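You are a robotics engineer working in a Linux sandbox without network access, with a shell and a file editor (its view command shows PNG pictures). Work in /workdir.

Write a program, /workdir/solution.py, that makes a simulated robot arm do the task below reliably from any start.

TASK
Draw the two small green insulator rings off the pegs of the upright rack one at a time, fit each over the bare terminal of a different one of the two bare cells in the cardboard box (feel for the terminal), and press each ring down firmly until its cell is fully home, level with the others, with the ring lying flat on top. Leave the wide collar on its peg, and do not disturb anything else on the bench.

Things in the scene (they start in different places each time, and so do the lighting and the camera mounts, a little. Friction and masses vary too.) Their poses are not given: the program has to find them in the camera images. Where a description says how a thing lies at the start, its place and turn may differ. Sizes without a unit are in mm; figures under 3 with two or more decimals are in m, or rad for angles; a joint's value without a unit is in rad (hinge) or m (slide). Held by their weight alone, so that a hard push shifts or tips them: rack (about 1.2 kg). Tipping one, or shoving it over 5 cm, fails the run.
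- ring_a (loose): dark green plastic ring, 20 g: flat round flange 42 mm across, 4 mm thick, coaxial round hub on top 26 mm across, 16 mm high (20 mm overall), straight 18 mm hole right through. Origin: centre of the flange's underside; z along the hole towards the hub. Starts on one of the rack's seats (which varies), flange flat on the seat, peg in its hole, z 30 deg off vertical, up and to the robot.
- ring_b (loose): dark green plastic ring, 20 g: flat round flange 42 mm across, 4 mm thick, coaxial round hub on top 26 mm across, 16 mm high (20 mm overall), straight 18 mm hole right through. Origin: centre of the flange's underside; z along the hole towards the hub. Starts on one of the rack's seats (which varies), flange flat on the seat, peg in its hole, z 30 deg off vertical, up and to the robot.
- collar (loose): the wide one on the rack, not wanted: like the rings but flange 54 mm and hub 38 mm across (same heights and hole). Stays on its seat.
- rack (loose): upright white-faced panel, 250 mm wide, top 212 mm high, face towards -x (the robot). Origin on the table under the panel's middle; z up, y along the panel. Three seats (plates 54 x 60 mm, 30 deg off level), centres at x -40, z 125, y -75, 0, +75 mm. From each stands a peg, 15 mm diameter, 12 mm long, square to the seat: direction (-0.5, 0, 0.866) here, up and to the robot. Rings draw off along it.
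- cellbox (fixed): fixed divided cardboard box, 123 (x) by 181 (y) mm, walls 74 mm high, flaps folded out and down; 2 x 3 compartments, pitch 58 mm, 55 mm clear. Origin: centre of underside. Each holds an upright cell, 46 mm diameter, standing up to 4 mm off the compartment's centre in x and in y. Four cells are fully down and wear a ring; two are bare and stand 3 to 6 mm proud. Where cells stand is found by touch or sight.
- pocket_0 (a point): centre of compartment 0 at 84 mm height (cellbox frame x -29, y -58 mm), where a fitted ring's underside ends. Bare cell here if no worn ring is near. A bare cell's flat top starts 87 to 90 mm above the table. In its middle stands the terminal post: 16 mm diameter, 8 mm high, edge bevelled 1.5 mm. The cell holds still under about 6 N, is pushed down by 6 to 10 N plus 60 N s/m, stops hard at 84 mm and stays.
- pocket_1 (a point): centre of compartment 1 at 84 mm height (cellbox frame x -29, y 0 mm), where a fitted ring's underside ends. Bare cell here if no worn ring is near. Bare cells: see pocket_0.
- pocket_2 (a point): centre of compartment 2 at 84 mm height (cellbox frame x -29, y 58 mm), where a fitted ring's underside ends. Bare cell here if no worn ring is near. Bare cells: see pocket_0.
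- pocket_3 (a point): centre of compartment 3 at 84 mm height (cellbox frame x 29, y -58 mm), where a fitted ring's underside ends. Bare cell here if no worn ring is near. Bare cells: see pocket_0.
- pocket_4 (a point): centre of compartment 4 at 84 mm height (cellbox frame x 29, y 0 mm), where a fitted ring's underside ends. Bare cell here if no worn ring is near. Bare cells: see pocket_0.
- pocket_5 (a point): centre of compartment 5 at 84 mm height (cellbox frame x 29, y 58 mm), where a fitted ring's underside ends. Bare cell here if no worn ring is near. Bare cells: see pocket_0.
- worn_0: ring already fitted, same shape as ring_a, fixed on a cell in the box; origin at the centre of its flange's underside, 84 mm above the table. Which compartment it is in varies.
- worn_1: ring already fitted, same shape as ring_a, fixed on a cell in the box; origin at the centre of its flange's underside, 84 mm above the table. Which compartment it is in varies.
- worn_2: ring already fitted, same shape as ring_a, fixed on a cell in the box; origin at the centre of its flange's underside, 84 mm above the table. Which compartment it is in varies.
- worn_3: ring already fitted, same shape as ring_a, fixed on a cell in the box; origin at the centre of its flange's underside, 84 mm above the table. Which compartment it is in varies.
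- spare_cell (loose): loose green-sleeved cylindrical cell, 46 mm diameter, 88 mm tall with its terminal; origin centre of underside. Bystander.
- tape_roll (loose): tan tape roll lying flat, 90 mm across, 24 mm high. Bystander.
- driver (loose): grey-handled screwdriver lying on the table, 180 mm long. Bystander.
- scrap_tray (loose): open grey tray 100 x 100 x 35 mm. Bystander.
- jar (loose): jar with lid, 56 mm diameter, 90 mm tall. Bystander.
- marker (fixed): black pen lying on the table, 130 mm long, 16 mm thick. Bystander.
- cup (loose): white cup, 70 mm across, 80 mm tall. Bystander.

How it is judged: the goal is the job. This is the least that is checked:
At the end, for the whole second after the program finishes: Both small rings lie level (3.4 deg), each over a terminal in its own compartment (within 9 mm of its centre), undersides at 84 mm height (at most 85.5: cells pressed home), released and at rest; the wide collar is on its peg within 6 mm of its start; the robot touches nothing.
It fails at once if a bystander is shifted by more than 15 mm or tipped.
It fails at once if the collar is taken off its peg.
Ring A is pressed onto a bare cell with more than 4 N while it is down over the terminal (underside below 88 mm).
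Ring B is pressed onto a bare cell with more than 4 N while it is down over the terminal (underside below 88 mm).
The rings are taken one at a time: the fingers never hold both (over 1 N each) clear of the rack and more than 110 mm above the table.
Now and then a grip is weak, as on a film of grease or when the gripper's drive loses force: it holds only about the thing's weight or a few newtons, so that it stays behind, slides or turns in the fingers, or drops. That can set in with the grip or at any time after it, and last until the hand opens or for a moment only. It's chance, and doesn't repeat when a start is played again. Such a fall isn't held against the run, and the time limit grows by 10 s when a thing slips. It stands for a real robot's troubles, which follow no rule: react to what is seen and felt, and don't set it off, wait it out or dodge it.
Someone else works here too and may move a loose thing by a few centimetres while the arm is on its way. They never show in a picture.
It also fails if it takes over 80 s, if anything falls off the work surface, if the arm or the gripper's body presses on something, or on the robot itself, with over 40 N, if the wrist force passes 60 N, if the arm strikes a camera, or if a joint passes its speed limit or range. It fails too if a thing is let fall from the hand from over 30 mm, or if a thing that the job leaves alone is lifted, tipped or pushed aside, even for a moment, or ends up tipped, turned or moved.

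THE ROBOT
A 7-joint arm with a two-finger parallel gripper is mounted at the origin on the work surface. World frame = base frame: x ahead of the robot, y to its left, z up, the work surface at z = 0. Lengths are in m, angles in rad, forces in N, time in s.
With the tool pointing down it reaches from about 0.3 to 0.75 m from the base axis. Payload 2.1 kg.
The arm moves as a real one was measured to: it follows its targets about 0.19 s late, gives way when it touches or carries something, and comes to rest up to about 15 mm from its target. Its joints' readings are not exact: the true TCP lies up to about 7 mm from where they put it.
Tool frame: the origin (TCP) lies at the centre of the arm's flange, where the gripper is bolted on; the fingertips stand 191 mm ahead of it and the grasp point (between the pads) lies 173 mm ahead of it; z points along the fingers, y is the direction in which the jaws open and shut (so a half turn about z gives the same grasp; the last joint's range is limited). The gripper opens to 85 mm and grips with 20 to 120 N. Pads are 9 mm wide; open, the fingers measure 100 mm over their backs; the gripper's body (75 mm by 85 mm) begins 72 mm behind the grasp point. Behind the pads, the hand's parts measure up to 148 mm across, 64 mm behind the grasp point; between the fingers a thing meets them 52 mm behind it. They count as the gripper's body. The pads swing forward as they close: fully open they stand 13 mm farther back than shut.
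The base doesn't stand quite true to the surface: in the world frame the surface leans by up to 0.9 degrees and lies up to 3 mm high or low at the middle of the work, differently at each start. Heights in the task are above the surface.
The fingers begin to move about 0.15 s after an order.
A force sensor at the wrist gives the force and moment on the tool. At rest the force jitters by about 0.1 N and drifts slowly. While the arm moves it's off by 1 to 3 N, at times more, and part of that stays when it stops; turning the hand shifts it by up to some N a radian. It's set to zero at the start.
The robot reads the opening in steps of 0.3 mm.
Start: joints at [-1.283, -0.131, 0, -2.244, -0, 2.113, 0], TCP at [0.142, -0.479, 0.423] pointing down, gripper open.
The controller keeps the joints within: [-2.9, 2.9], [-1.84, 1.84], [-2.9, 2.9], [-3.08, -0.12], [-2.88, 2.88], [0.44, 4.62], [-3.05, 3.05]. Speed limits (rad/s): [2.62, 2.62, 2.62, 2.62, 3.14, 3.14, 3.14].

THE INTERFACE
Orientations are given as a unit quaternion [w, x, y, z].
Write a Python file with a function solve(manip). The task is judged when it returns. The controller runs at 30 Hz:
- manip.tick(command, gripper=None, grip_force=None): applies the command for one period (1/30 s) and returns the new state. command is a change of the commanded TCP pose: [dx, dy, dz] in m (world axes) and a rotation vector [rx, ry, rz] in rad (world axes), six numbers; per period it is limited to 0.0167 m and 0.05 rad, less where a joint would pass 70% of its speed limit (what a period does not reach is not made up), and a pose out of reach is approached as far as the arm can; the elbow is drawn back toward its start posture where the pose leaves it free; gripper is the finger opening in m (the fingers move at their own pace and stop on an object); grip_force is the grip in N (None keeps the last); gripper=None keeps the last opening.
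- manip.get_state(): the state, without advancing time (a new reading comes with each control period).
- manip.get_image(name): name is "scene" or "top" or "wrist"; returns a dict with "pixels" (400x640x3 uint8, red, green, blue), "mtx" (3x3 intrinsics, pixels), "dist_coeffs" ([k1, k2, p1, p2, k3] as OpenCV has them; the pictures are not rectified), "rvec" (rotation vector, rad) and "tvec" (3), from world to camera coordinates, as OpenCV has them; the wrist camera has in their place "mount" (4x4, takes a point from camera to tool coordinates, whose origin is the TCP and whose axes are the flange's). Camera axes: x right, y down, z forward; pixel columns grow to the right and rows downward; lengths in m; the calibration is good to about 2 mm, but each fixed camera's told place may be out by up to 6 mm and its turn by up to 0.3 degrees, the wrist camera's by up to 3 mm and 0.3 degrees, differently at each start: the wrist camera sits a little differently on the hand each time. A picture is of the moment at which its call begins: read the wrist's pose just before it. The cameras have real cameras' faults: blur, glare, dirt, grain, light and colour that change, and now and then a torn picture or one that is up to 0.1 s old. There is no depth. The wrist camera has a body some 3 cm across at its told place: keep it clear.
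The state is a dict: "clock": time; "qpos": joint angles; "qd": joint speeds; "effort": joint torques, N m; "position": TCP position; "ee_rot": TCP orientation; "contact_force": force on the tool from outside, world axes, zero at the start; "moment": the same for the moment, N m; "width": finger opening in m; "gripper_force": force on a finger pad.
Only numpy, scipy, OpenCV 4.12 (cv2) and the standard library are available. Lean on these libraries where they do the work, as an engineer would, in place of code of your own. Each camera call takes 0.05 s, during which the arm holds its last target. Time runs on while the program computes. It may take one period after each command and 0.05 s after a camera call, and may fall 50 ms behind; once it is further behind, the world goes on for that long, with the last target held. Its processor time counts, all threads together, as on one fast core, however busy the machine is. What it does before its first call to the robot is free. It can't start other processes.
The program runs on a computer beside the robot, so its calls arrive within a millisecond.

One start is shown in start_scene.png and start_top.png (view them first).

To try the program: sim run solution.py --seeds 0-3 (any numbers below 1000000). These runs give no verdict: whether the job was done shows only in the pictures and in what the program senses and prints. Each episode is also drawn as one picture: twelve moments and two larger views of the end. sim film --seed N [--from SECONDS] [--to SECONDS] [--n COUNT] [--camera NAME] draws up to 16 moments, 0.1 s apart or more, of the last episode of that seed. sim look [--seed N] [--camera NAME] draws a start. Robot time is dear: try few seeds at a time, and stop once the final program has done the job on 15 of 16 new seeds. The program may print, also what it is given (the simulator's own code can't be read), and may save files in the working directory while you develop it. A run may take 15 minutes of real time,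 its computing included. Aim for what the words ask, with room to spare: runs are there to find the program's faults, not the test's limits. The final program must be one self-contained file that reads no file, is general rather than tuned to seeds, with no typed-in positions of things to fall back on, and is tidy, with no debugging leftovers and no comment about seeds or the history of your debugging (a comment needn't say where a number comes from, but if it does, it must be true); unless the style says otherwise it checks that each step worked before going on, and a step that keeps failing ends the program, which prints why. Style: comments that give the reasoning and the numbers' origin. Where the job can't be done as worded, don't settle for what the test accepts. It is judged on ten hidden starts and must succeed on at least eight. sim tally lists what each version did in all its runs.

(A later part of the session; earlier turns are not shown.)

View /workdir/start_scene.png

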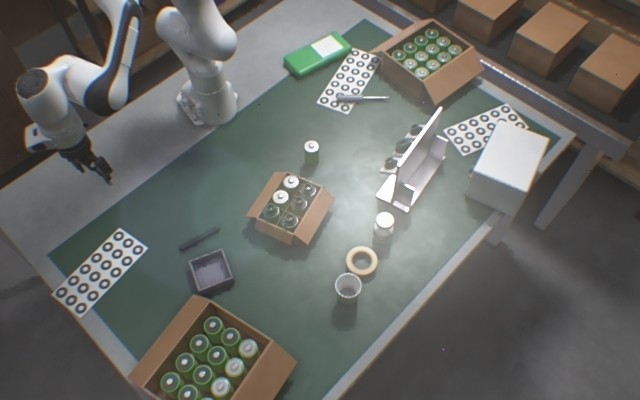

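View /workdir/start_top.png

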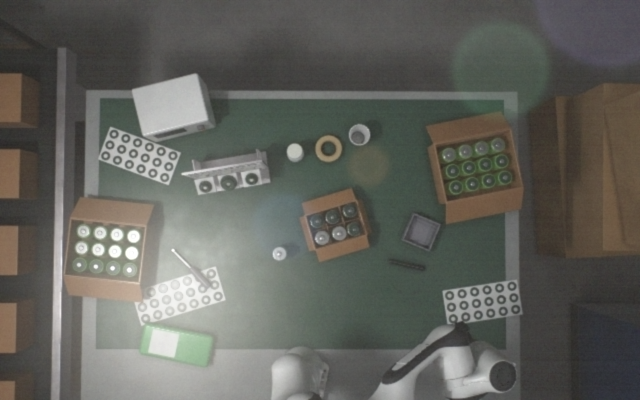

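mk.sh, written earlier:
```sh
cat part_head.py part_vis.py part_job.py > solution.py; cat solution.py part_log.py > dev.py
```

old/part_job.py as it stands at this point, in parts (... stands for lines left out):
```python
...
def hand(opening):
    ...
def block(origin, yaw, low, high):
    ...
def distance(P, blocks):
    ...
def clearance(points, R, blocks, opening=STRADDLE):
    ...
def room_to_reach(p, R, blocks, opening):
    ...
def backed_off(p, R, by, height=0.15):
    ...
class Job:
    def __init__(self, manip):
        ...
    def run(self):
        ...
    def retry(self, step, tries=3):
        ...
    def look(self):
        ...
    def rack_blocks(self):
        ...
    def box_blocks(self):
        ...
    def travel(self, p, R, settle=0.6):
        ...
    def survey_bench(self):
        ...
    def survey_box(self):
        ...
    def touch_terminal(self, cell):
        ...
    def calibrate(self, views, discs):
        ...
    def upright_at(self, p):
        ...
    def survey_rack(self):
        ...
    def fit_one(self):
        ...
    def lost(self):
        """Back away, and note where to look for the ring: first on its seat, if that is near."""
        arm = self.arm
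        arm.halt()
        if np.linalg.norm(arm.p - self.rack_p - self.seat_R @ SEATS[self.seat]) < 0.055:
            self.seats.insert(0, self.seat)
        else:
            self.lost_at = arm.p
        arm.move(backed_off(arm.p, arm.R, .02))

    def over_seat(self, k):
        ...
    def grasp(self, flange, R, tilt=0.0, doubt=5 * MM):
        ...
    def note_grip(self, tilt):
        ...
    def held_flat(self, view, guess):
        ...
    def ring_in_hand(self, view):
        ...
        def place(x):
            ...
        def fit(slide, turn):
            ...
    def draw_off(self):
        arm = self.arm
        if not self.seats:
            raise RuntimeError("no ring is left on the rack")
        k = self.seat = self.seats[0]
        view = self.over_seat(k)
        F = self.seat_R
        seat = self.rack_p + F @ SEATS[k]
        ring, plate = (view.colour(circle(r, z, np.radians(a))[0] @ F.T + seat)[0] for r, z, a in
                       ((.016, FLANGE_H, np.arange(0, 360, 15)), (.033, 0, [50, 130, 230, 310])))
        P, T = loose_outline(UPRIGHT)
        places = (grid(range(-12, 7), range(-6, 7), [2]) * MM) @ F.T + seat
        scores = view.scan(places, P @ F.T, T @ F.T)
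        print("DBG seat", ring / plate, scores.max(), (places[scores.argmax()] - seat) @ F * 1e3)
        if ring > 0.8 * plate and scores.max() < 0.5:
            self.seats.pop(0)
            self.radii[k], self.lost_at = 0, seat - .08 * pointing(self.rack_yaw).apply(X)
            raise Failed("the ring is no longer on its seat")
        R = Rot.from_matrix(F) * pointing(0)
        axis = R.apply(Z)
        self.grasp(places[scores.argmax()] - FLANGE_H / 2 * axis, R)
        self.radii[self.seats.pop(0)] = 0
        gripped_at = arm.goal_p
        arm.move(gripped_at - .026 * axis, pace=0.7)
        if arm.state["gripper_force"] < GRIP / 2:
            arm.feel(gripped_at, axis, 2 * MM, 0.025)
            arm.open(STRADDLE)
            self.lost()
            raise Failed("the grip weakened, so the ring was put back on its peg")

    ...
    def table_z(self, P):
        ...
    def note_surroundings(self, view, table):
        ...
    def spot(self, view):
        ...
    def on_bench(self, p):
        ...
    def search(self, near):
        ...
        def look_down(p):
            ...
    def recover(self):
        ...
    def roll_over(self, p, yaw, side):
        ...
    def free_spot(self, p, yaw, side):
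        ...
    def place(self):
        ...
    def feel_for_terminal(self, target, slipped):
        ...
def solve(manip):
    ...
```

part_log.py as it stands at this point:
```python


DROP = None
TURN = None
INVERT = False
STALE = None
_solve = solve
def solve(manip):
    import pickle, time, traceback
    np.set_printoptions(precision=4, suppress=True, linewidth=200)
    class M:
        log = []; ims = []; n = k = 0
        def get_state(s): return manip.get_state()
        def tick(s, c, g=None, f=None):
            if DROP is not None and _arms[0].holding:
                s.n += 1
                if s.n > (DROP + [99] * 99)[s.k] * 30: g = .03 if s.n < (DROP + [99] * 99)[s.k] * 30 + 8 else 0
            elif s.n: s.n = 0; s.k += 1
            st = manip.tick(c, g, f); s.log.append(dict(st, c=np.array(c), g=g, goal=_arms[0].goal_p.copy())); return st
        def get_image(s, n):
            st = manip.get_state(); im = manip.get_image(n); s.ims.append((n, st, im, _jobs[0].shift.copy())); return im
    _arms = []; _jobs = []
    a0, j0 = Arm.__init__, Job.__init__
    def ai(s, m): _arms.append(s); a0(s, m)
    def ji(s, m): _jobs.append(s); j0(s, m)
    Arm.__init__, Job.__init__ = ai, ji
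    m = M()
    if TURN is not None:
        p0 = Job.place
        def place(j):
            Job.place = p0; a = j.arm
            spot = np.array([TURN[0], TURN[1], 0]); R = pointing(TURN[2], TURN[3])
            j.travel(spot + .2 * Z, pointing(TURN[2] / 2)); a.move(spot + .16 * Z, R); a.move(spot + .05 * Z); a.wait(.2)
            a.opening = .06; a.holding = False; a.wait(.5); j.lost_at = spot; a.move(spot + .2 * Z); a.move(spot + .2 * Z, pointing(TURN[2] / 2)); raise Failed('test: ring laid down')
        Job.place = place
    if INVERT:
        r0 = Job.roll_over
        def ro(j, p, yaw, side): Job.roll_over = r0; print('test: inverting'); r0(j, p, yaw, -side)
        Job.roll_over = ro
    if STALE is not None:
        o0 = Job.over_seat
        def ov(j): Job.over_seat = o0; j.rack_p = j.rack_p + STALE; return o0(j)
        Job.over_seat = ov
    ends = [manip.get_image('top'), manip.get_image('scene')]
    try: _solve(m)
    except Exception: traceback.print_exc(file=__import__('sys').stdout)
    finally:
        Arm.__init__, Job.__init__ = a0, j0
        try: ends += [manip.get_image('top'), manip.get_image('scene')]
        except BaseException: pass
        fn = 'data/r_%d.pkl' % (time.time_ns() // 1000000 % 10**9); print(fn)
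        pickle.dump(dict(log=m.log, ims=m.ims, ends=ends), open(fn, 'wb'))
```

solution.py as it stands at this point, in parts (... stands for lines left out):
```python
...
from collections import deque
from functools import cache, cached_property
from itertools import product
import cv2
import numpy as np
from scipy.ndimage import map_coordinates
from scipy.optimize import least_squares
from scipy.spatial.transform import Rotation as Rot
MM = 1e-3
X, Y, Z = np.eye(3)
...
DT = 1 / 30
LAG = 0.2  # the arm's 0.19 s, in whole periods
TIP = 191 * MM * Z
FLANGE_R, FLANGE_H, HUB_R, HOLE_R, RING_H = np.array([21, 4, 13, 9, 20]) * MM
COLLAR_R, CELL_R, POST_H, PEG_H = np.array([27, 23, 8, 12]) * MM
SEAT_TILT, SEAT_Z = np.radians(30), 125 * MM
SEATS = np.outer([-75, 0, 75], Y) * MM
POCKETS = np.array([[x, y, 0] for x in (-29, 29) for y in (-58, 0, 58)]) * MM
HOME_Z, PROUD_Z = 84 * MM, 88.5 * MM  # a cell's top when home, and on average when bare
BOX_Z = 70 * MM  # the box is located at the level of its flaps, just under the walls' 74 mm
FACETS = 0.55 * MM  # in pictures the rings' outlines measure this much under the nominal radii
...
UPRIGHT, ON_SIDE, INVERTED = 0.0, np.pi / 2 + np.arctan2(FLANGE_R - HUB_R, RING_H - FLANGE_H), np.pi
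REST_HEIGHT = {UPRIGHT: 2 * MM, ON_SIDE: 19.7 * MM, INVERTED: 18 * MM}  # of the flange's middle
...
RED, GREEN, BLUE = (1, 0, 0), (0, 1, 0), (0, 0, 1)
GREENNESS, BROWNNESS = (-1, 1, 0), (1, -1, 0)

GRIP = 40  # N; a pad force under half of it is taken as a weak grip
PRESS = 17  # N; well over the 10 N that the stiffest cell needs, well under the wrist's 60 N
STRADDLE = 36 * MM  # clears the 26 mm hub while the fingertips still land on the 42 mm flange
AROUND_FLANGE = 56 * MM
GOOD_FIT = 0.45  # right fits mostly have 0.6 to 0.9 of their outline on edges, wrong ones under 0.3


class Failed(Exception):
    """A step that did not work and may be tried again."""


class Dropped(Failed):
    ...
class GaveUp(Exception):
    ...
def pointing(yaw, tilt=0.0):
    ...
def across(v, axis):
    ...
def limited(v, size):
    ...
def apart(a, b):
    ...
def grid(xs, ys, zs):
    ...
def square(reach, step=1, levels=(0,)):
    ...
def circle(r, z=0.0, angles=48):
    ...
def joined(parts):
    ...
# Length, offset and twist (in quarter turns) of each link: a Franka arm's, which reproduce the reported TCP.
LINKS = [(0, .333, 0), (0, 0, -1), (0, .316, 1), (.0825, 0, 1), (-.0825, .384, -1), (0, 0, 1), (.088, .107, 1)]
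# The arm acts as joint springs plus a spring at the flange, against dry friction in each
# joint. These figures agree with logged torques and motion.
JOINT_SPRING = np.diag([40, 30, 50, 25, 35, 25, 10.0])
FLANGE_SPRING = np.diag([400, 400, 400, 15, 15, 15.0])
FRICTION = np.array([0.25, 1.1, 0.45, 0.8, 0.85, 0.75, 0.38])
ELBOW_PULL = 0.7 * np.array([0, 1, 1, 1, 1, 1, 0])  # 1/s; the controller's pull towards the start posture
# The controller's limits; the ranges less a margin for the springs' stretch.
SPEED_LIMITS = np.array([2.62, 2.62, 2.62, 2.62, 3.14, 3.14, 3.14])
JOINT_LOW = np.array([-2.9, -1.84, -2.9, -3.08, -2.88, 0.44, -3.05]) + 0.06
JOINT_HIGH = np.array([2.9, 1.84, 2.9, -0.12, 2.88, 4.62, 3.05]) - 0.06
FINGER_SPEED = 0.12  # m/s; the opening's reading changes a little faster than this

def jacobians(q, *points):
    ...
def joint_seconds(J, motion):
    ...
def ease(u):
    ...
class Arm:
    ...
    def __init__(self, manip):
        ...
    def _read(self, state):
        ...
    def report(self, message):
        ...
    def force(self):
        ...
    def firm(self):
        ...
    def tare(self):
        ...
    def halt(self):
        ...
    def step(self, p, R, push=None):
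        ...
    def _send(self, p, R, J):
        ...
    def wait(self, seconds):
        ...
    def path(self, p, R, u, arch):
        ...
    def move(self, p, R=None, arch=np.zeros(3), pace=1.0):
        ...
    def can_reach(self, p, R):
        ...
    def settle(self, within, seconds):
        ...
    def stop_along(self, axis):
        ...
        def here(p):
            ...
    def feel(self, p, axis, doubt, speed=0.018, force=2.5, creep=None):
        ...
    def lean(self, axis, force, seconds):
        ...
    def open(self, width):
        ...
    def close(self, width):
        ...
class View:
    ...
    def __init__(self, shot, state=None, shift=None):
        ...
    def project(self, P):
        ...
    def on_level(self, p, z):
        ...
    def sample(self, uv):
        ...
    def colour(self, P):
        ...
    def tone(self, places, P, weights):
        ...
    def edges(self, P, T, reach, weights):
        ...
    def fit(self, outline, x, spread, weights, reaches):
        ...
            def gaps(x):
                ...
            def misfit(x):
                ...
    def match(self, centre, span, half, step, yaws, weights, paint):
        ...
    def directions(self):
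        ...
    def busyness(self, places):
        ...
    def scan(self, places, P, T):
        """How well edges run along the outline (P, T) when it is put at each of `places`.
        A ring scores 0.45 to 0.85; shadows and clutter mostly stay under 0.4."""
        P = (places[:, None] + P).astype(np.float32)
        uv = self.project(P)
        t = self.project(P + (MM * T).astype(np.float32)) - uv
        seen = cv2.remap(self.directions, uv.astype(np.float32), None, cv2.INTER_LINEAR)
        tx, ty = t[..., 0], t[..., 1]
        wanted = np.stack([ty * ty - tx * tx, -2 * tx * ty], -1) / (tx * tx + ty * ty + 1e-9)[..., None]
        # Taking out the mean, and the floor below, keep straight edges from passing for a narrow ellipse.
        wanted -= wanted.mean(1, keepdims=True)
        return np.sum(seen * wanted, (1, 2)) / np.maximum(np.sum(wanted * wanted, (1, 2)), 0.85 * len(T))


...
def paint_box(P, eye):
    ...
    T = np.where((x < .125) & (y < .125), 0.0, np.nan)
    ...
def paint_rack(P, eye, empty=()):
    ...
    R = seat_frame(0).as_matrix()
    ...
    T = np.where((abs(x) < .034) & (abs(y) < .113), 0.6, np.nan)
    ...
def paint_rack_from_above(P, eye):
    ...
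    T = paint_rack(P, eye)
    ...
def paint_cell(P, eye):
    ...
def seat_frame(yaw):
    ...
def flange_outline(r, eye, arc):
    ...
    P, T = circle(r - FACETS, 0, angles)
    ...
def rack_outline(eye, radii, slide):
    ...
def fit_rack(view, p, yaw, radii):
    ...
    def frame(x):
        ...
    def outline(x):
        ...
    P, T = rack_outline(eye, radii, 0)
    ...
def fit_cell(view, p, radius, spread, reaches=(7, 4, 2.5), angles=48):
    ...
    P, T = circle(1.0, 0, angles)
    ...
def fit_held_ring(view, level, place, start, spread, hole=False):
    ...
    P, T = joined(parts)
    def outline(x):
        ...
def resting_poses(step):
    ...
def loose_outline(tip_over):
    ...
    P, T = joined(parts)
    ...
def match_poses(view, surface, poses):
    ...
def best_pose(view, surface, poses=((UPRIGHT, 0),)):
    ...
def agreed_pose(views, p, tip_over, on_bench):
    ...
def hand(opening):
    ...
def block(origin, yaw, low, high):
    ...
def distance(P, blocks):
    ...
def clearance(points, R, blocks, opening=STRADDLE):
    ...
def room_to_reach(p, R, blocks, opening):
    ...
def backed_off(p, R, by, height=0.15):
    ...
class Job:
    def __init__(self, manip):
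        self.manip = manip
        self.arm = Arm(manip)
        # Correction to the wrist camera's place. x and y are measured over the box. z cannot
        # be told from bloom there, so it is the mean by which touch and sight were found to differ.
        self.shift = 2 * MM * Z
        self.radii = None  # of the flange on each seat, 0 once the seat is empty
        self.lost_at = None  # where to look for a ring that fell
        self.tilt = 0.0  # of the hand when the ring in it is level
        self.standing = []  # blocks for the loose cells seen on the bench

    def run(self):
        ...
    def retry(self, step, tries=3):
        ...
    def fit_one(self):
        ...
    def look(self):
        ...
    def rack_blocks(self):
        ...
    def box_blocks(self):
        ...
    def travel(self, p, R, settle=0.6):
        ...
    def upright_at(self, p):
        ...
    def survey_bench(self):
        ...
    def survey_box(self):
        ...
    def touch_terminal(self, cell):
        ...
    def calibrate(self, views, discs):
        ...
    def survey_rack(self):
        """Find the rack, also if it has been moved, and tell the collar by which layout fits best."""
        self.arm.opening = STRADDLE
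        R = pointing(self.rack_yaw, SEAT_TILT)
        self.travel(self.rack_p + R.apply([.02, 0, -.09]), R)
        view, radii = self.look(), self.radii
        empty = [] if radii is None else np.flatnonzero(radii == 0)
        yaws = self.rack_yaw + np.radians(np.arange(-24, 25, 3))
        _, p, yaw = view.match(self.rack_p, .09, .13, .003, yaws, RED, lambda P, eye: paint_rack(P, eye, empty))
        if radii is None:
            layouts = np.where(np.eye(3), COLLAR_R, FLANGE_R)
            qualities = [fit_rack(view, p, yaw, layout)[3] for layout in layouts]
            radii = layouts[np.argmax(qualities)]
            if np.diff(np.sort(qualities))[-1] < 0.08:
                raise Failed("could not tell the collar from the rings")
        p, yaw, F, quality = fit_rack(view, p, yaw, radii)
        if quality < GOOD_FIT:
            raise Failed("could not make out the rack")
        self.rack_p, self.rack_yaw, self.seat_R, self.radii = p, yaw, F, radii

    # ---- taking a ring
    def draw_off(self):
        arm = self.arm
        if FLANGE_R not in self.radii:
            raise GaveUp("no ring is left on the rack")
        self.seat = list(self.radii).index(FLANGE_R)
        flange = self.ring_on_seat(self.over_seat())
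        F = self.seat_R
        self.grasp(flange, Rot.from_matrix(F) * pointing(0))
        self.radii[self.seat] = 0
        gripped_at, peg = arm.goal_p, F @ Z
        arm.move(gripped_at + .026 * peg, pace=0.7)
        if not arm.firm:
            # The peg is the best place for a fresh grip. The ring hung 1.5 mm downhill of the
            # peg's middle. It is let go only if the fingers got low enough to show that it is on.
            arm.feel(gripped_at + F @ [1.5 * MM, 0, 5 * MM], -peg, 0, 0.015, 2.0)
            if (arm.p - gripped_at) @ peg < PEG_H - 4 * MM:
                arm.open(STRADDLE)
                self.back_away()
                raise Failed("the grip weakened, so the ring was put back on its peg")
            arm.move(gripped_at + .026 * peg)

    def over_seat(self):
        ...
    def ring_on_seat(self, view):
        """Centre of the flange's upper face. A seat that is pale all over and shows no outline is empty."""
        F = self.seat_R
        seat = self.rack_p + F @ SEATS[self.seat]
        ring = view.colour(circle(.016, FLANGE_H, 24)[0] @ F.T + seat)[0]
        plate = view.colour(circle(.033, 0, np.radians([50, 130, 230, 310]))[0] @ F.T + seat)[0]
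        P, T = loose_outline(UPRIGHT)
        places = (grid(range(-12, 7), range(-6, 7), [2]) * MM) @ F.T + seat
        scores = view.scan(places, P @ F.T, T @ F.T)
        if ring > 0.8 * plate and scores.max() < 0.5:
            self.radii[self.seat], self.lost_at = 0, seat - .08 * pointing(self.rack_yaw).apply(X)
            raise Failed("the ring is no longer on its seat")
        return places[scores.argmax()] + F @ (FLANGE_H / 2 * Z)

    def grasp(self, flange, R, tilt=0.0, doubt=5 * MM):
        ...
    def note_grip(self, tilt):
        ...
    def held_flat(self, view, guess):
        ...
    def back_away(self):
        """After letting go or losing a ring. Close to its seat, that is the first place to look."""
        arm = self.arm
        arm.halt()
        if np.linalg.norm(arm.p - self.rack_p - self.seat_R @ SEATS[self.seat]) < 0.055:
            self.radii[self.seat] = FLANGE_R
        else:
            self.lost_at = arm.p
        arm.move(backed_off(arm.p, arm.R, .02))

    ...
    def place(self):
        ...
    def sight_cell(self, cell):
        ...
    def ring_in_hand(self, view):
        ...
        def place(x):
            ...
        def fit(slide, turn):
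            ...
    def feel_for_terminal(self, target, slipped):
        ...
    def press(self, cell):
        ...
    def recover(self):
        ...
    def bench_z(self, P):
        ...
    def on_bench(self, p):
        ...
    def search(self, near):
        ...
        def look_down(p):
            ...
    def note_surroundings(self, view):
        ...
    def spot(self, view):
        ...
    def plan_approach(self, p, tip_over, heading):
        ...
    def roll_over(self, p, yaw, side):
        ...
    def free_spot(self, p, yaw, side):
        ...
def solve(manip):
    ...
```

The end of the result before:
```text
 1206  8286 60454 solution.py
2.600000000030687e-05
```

```bash
cd /workdir && python3 - <<'E'
s=open('part_job.py').read()
def rep(a,b):
    global s
    assert s.count(a)==1,(a,s.count(a)); s=s.replace(a,b)
rep('''        self.radii = None  # of the flange on each seat, 0 once the seat is empty
''','''        self.radii = None  # of the flange on each seat, 0 once the seat may be empty
        self.seats = []  # those still to be cleared
''')
rep('''            raise Failed("could not make out the rack")
''','''            raise Failed("could not make out the rack")
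        if self.radii is None:
            self.seats = list(np.flatnonzero(radii == FLANGE_R))
''')
rep('''        if FLANGE_R not in self.radii:
''','''        if not self.seats:
''')
rep("self.seat = list(self.radii).index(FLANGE_R)","self.seat = self.seats[0]")
rep('''        self.radii[self.seat] = 0
        gripped_at''','''        self.radii[self.seats.pop(0)] = 0
        gripped_at''')
rep("self.radii[self.seat], self.lost_at = 0, seat - .08 * pointing(self.rack_yaw).apply(X)","self.radii[self.seats.pop(0)] = 0\n            self.lost_at = seat - .08 * pointing(self.rack_yaw).apply(X)")
rep("            self.radii[self.seat] = FLANGE_R\n","            self.seats.insert(0, self.seat)\n")
rep("-peg, 0, 0.015, 2.0)","-peg, 0, 0.015)")
open('part_job.py','w').write(s)
s=open('part_head.py').read()
rep("wrong ones under 0.3","misplaced ones about 0.2")
rep("# 1/s; the controller's pull towards the start posture","# 1/s; roughly the controller's pull to the start posture")
open('part_head.py','w').write(s)
s=open('part_vis.py').read()
rep("A ring scores 0.45 to 0.85; shadows and clutter mostly stay under 0.4.","Mostly a ring scores 0.45 to 0.85, and shadows and clutter under 0.4.")
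open('part_vis.py','w').write(s)
E
sh mk.sh; awk 'length>120{print FILENAME": "FNR": "length}' solution.py; sim run solution.py --seeds 100-103; sim tally | tail -2
```

```text
seed 100: ran (51.75 s, 0.32 s of it while the program computed)
  peaks (forces smoothed over 0.04 s; joint_speed as a share of its limit): {'wrist_N': 17.13, 'joint_speed': 0.4}
  printed:
    17.6 s: weak grip, gripping again
    21.4 s: the grip weakened, so the ring was put back on its peg
    34.5 s: ring fitted, its cell pressed down 4.6 mm
    41.0 s: weak grip, gripping again
    50.4 s: ring fitted, its cell pressed down 6.7 mm
seed 101: ran (41.82 s, 0.35 s of it while the program computed)
  peaks (forces smoothed over 0.04 s; joint_speed as a share of its limit): {'wrist_N': 17.35, 'joint_speed': 0.37}
  printed:
    25.1 s: ring fitted, its cell pressed down 5.9 mm
    40.5 s: ring fitted, its cell pressed down 6.2 mm
seed 102: ran (45.06 s, 0.36 s of it while the program computed)
  peaks (forces smoothed over 0.04 s; joint_speed as a share of its limit): {'wrist_N': 18.46, 'joint_speed': 0.39}
  printed:
    25.5 s: ring fitted, its cell pressed down 5.1 mm
    43.7 s: ring fitted, its cell pressed down 5.4 mm
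seed 103: ran (43.65 s, 0.38 s of it while the program computed)
  peaks (forces smoothed over 0.04 s; joint_speed as a share of its limit): {'wrist_N': 18.06, 'joint_speed': 0.37}
  printed:
    24.9 s: ring fitted, its cell pressed down 4.1 mm
    42.3 s: ring fitted, its cell pressed down 5.5 mm
seed 100 drawn, picture: /workdir/pics/film_63_100.png
seed 101 drawn, picture: /workdir/pics/film_63_101.png
seed 102 drawn, picture: /workdir/pics/film_63_102.png
seed 103 drawn, picture: /workdir/pics/film_63_103.png
4 run
version 24, deve.py: 1 runs, on seeds 33; peak wrist force 18 N, highest fall 35 mm, largest shift of a thing to be left alone 1 mm
version 25, solution.py as it stands: 4 runs, on seeds 100-103; peak wrist force 18 N, highest fall 0 mm, largest shift of a thing to be left alone 1 mm
```

View /workdir/pics/film_63_100.png

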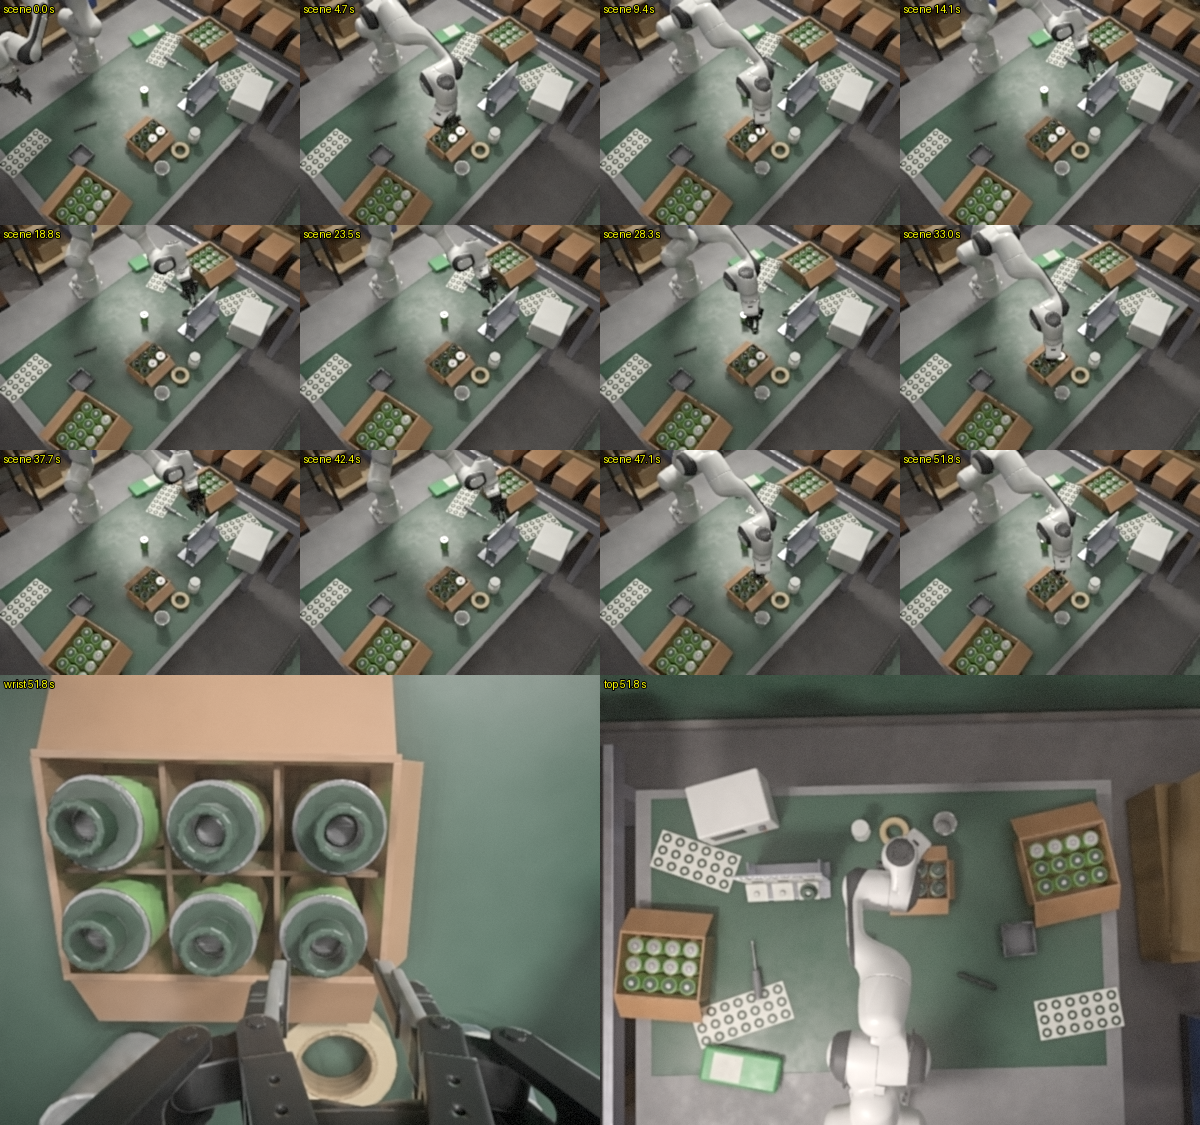

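```bash
cd /workdir && sim run solution.py --seeds 104-109; sim tally | tail -1
```

```text
seed 104: ran (44.31 s, 0.31 s of it while the program computed)
  peaks (forces smoothed over 0.04 s; joint_speed as a share of its limit): {'wrist_N': 18.51, 'joint_speed': 0.37}
  printed:
    27.7 s: ring fitted, its cell pressed down 7.0 mm
    43.0 s: ring fitted, its cell pressed down 6.3 mm
seed 105: ran (46.91 s, 0.31 s of it while the program computed)
  peaks (forces smoothed over 0.04 s; joint_speed as a share of its limit): {'wrist_N': 17.1, 'joint_speed': 0.37}
  printed:
    17.8 s: weak grip, gripping again
    27.2 s: ring fitted, its cell pressed down 6.7 mm
    45.6 s: ring fitted, its cell pressed down 5.6 mm
seed 106: ran (43.07 s, 0.3 s of it while the program computed)
  peaks (forces smoothed over 0.04 s; joint_speed as a share of its limit): {'wrist_N': 17.55, 'joint_speed': 0.37}
  printed:
    25.1 s: ring fitted, its cell pressed down 5.6 mm
    41.7 s: ring fitted, its cell pressed down 5.1 mm
seed 107: ran (41.35 s, 0.28 s of it while the program computed)
  peaks (forces smoothed over 0.04 s; joint_speed as a share of its limit): {'wrist_N': 18.24, 'joint_speed': 0.37}
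  printed:
    25.3 s: ring fitted, its cell pressed down 5.2 mm
    40.0 s: ring fitted, its cell pressed down 6.7 mm
seed 108: ran (44.08 s, 0.32 s of it while the program computed)
  peaks (forces smoothed over 0.04 s; joint_speed as a share of its limit): {'wrist_N': 18.02, 'joint_speed': 0.37}
  printed:
    27.2 s: ring fitted, its cell pressed down 6.6 mm
    42.7 s: ring fitted, its cell pressed down 7.0 mm
seed 109: ran (44.26 s, 0.29 s of it while the program computed)
  peaks (forces smoothed over 0.04 s; joint_speed as a share of its limit): {'wrist_N': 17.19, 'joint_speed': 0.37}
  printed:
    26.9 s: ring fitted, its cell pressed down 5.1 mm
    42.9 s: ring fitted, its cell pressed down 7.3 mm
seed 104 drawn, picture: /workdir/pics/film_69_104.png
seed 105 drawn, picture: /workdir/pics/film_69_105.png
seed 106 drawn, picture: /workdir/pics/film_69_106.png
seed 107 drawn, picture: /workdir/pics/film_69_107.png
seed 108 drawn, picture: /workdir/pics/film_69_108.png
seed 109 drawn, picture: /workdir/pics/film_69_109.png
6 run
version 25, solution.py as it stands: 10 runs, on seeds 100-109; peak wrist force 18 N, highest fall 0 mm, largest shift of a thing to be left alone 1 mm
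```

```bash
cd /workdir && cat > ends.py <<'E'
import cv2,sys,glob,numpy as np
out=[]
for s in sys.argv[1:]:
    im=cv2.imread(sorted(glob.glob('pics/film_*_%s.png'%s))[-1])[675:]
    a=np.hstack([im[:,:600][:380,:520],cv2.resize(im[60:360,640:1100],(582,380))]); a=cv2.resize(a,None,fx=.6,fy=.6,interpolation=cv2.INTER_AREA) if False else a
    cv2.putText(a,s,(5,50),0,1,(0,255,255),2); out.append(a)
out+=[out[0]*0]*(-len(out)%2)
cv2.imwrite('pics/e.png',cv2.resize(np.vstack([np.hstack(out[i:i+2]) for i in range(0,len(out),2)]),None,fx=.85,fy=.85,interpolation=cv2.INTER_AREA))
E
python3 ends.py 101 102 103 104 105 106 107 108 109
```

View /workdir/pics/e.png

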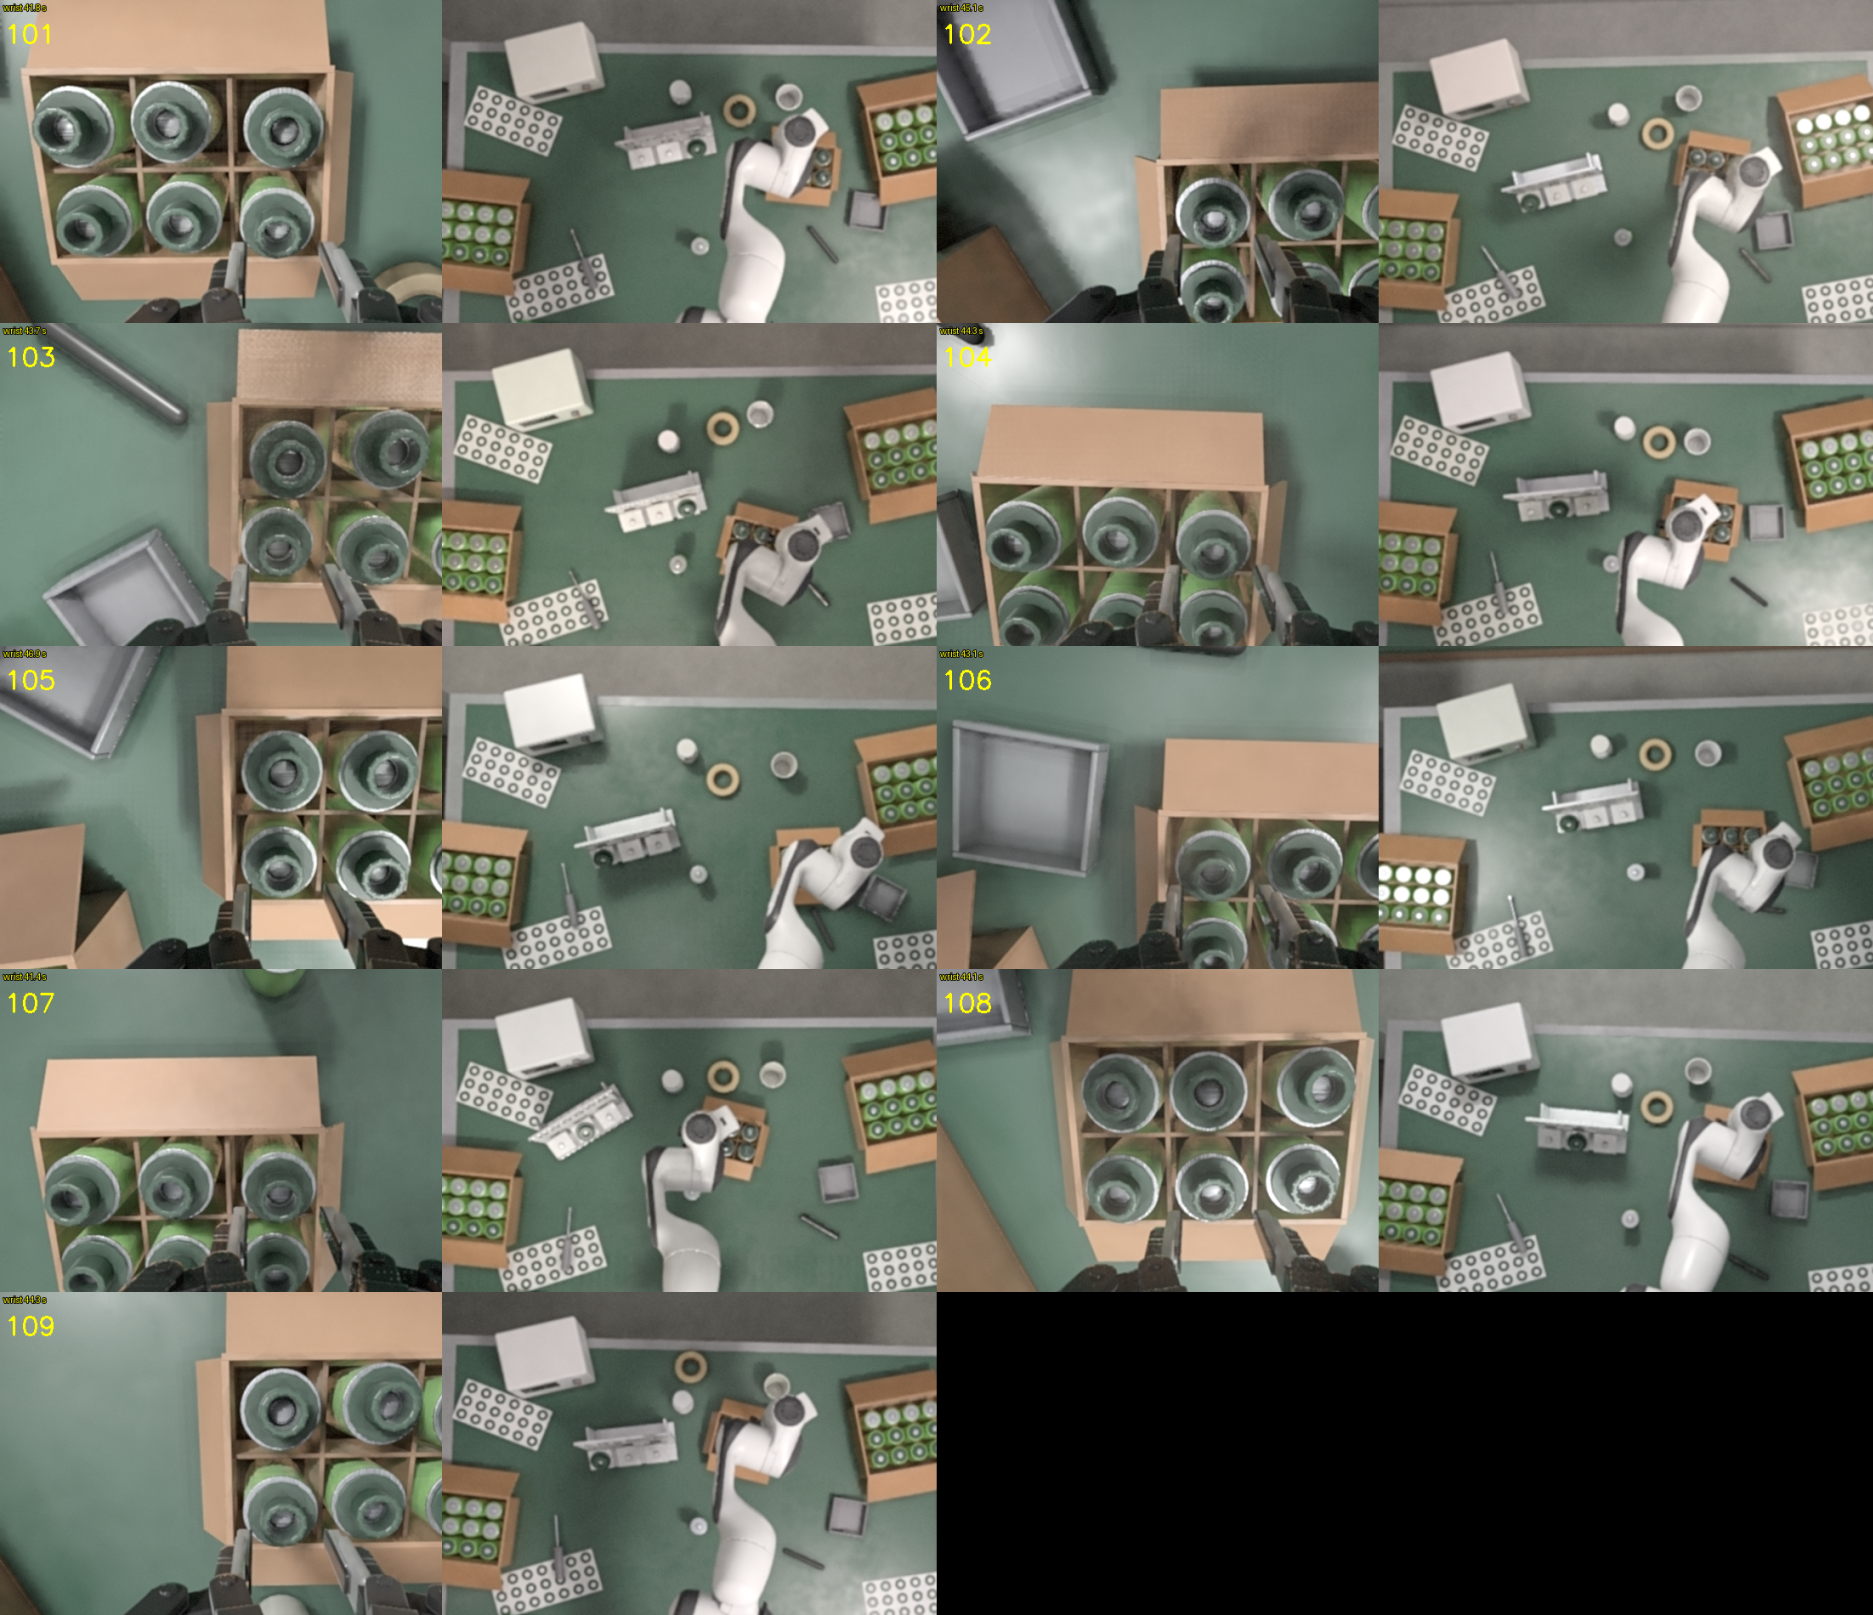

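```bash
cd /workdir && sed 's/^TURN = None/TURN = (.49,.14,1.5,-1.33)/' dev.py > devd.py;  sed 's/^STALE = None/STALE = [-.03,-.02,0]/; s/^DROP = None/DROP = [99, 3.6]/' dev.py > deve.py; sim run devd.py --seeds 31; sim run deve.py --seeds 34; sim tally | tail -3
```

```text
seed 31: ran (77.92 s, 0.88 s of it while the program computed)
  peaks (forces smoothed over 0.04 s; joint_speed as a share of its limit): {'wrist_N': 18.16, 'joint_speed': 0.65}
  printed:
    28.6 s: test: ring laid down
    61.5 s: ring fitted, its cell pressed down 6.9 mm
    76.5 s: ring fitted, its cell pressed down 5.5 mm
    data/r_219038224.pkl
seed 31 drawn, picture: /workdir/pics/film_70_31.png
1 run
seed 34: ran (57.12 s, 0.73 s of it while the program computed)
  peaks (forces smoothed over 0.04 s; joint_speed as a share of its limit): {'wrist_N': 18.52, 'joint_speed': 0.38}
  printed:
    13.6 s: the rack is not where it was
    29.4 s: ring fitted, its cell pressed down 7.0 mm
    39.4 s: the ring seems to have moved in the fingers
    40.0 s: the ring slipped out of the fingers
    55.7 s: ring fitted, its cell pressed down 4.4 mm
    data/r_219137075.pkl
seed 34 drawn, picture: /workdir/pics/film_71_34.png
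1 run
version 25, solution.py as it stands: 10 runs, on seeds 100-109; peak wrist force 18 N, highest fall 0 mm, largest shift of a thing to be left alone 1 mm
version 26, devd.py: 1 runs, on seeds 31; peak wrist force 18 N, highest fall 16 mm, largest shift of a thing to be left alone 0 mm
version 27, deve.py: 1 runs, on seeds 34; peak wrist force 18 N, highest fall 21 mm, largest shift of a thing to be left alone 1 mm
```

```bash
cd /workdir && sim run solution.py --seeds 110-115; sim tally | tail -3; sed -i 's/\[:380,:520\]/[:380]/' ends.py; python3 ends.py 110 111 112 113 114 115 34 31
```

View /workdir/pics/e.png

```text
seed 110: ran (45.28 s, 0.34 s of it while the program computed)
  peaks (forces smoothed over 0.04 s; joint_speed as a share of its limit): {'wrist_N': 17.77, 'joint_speed': 0.49}
  printed:
    28.3 s: ring fitted, its cell pressed down 5.1 mm
    43.9 s: ring fitted, its cell pressed down 6.5 mm
seed 111: ran (52.0 s, 0.33 s of it while the program computed)
  peaks (forces smoothed over 0.04 s; joint_speed as a share of its limit): {'wrist_N': 17.13, 'joint_speed': 0.37}
  printed:
    19.9 s: the grip weakened, so the ring was put back on its peg
    33.6 s: ring fitted, its cell pressed down 5.0 mm
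    50.6 s: ring fitted, its cell pressed down 6.7 mm
seed 112: ran (45.29 s, 0.33 s of it while the program computed)
  peaks (forces smoothed over 0.04 s; joint_speed as a share of its limit): {'wrist_N': 18.03, 'joint_speed': 0.39}
  printed:
    27.9 s: ring fitted, its cell pressed down 6.2 mm
    43.9 s: ring fitted, its cell pressed down 4.4 mm
seed 113: ran (40.73 s, 0.33 s of it while the program computed)
  peaks (forces smoothed over 0.04 s; joint_speed as a share of its limit): {'wrist_N': 19.04, 'joint_speed': 0.37}
  printed:
    24.6 s: ring fitted, its cell pressed down 6.2 mm
    39.4 s: ring fitted, its cell pressed down 6.6 mm
seed 114: ran (37.93 s, 0.33 s of it while the program computed)
  peaks (forces smoothed over 0.04 s; joint_speed as a share of its limit): {'wrist_N': 18.02, 'joint_speed': 0.43}
  printed:
    23.6 s: ring fitted, its cell pressed down 7.2 mm
    36.6 s: ring fitted, its cell pressed down 7.2 mm
seed 115: ran (41.72 s, 0.28 s of it while the program computed)
  peaks (forces smoothed over 0.04 s; joint_speed as a share of its limit): {'wrist_N': 17.32, 'joint_speed': 0.37}
  printed:
    25.0 s: ring fitted, its cell pressed down 6.8 mm
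    40.4 s: ring fitted, its cell pressed down 5.1 mm
seed 110 drawn, picture: /workdir/pics/film_77_110.png
seed 111 drawn, picture: /workdir/pics/film_77_111.png
seed 112 drawn, picture: /workdir/pics/film_77_112.png
seed 113 drawn, picture: /workdir/pics/film_77_113.png
seed 114 drawn, picture: /workdir/pics/film_77_114.png
seed 115 drawn, picture: /workdir/pics/film_77_115.png
6 run
version 25, solution.py as it stands: 16 runs, on seeds 100-115; peak wrist force 19 N, highest fall 0 mm, largest shift of a thing to be left alone 1 mm
version 26, devd.py: 1 runs, on seeds 31; peak wrist force 18 N, highest fall 16 mm, largest shift of a thing to be left alone 0 mm
version 27, deve.py: 1 runs, on seeds 34; peak wrist force 18 N, highest fall 21 mm, largest shift of a thing to be left alone 1 mm
```

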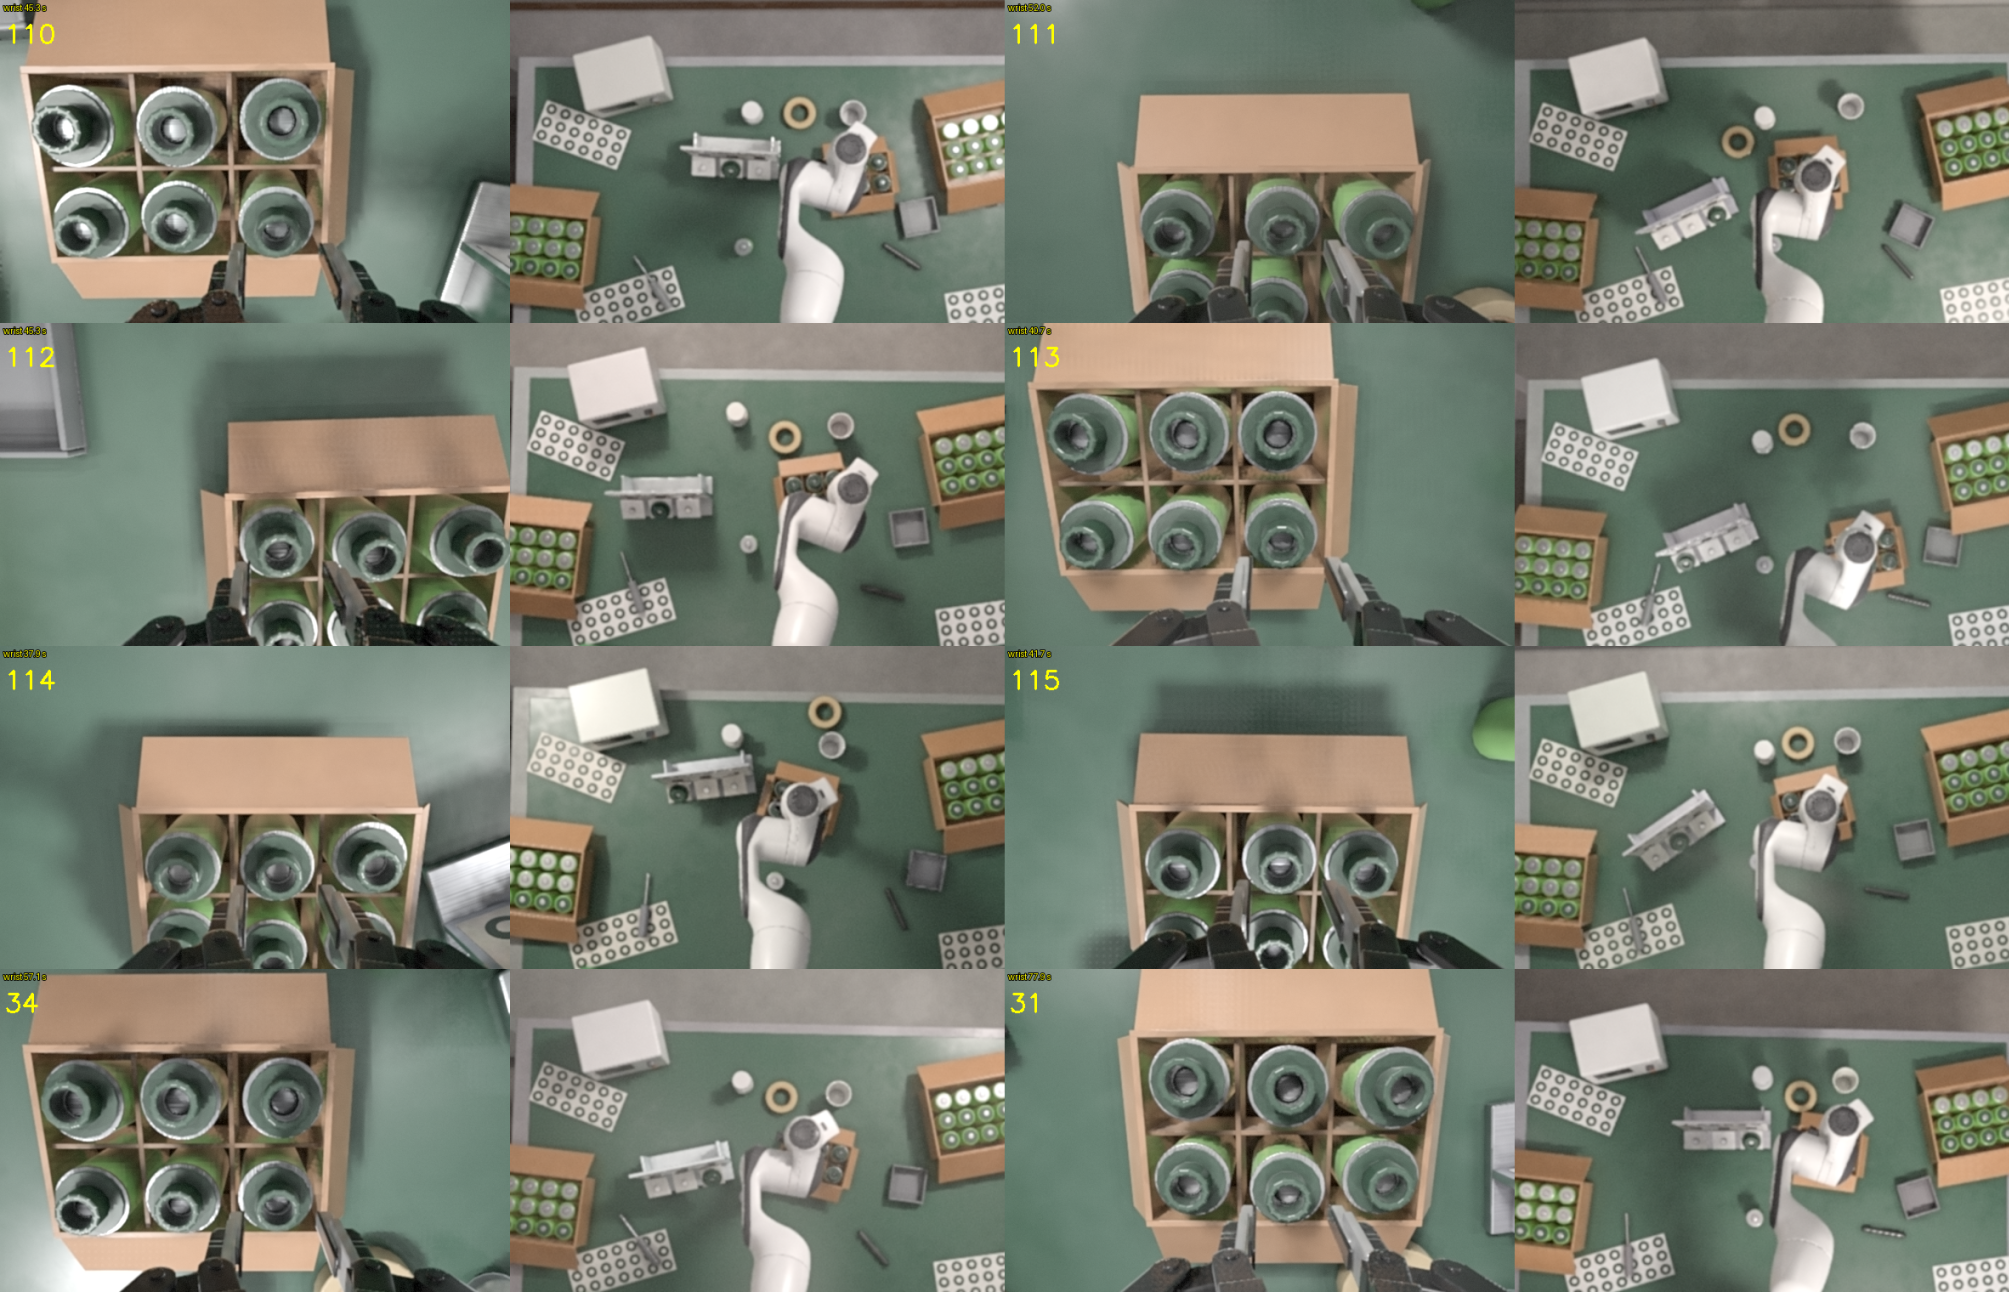

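```bash
cd /workdir && grep -nE "DBG|seed|pickle|open\(['\"]|print\(|TODO" solution.py; grep -n "^import\|^from" solution.py; wc -l solution.py; sim tally | grep "as it stands"
```

```text
165:        print(f"{self.state['clock']:.1f} s: {message}")
1210:        print("giving up:", error)
11:from collections import deque
12:from functools import cache, cached_property
13:from itertools import product
15:import cv2
16:import numpy as np
17:from scipy.ndimage import map_coordinates
18:from scipy.optimize import least_squares
19:from scipy.spatial.transform import Rotation as Rot
1210 solution.py
version 25, solution.py as it stands: 16 runs, on seeds 100-115; peak wrist force 19 N, highest fall 0 mm, largest shift of a thing to be left alone 1 mm
```

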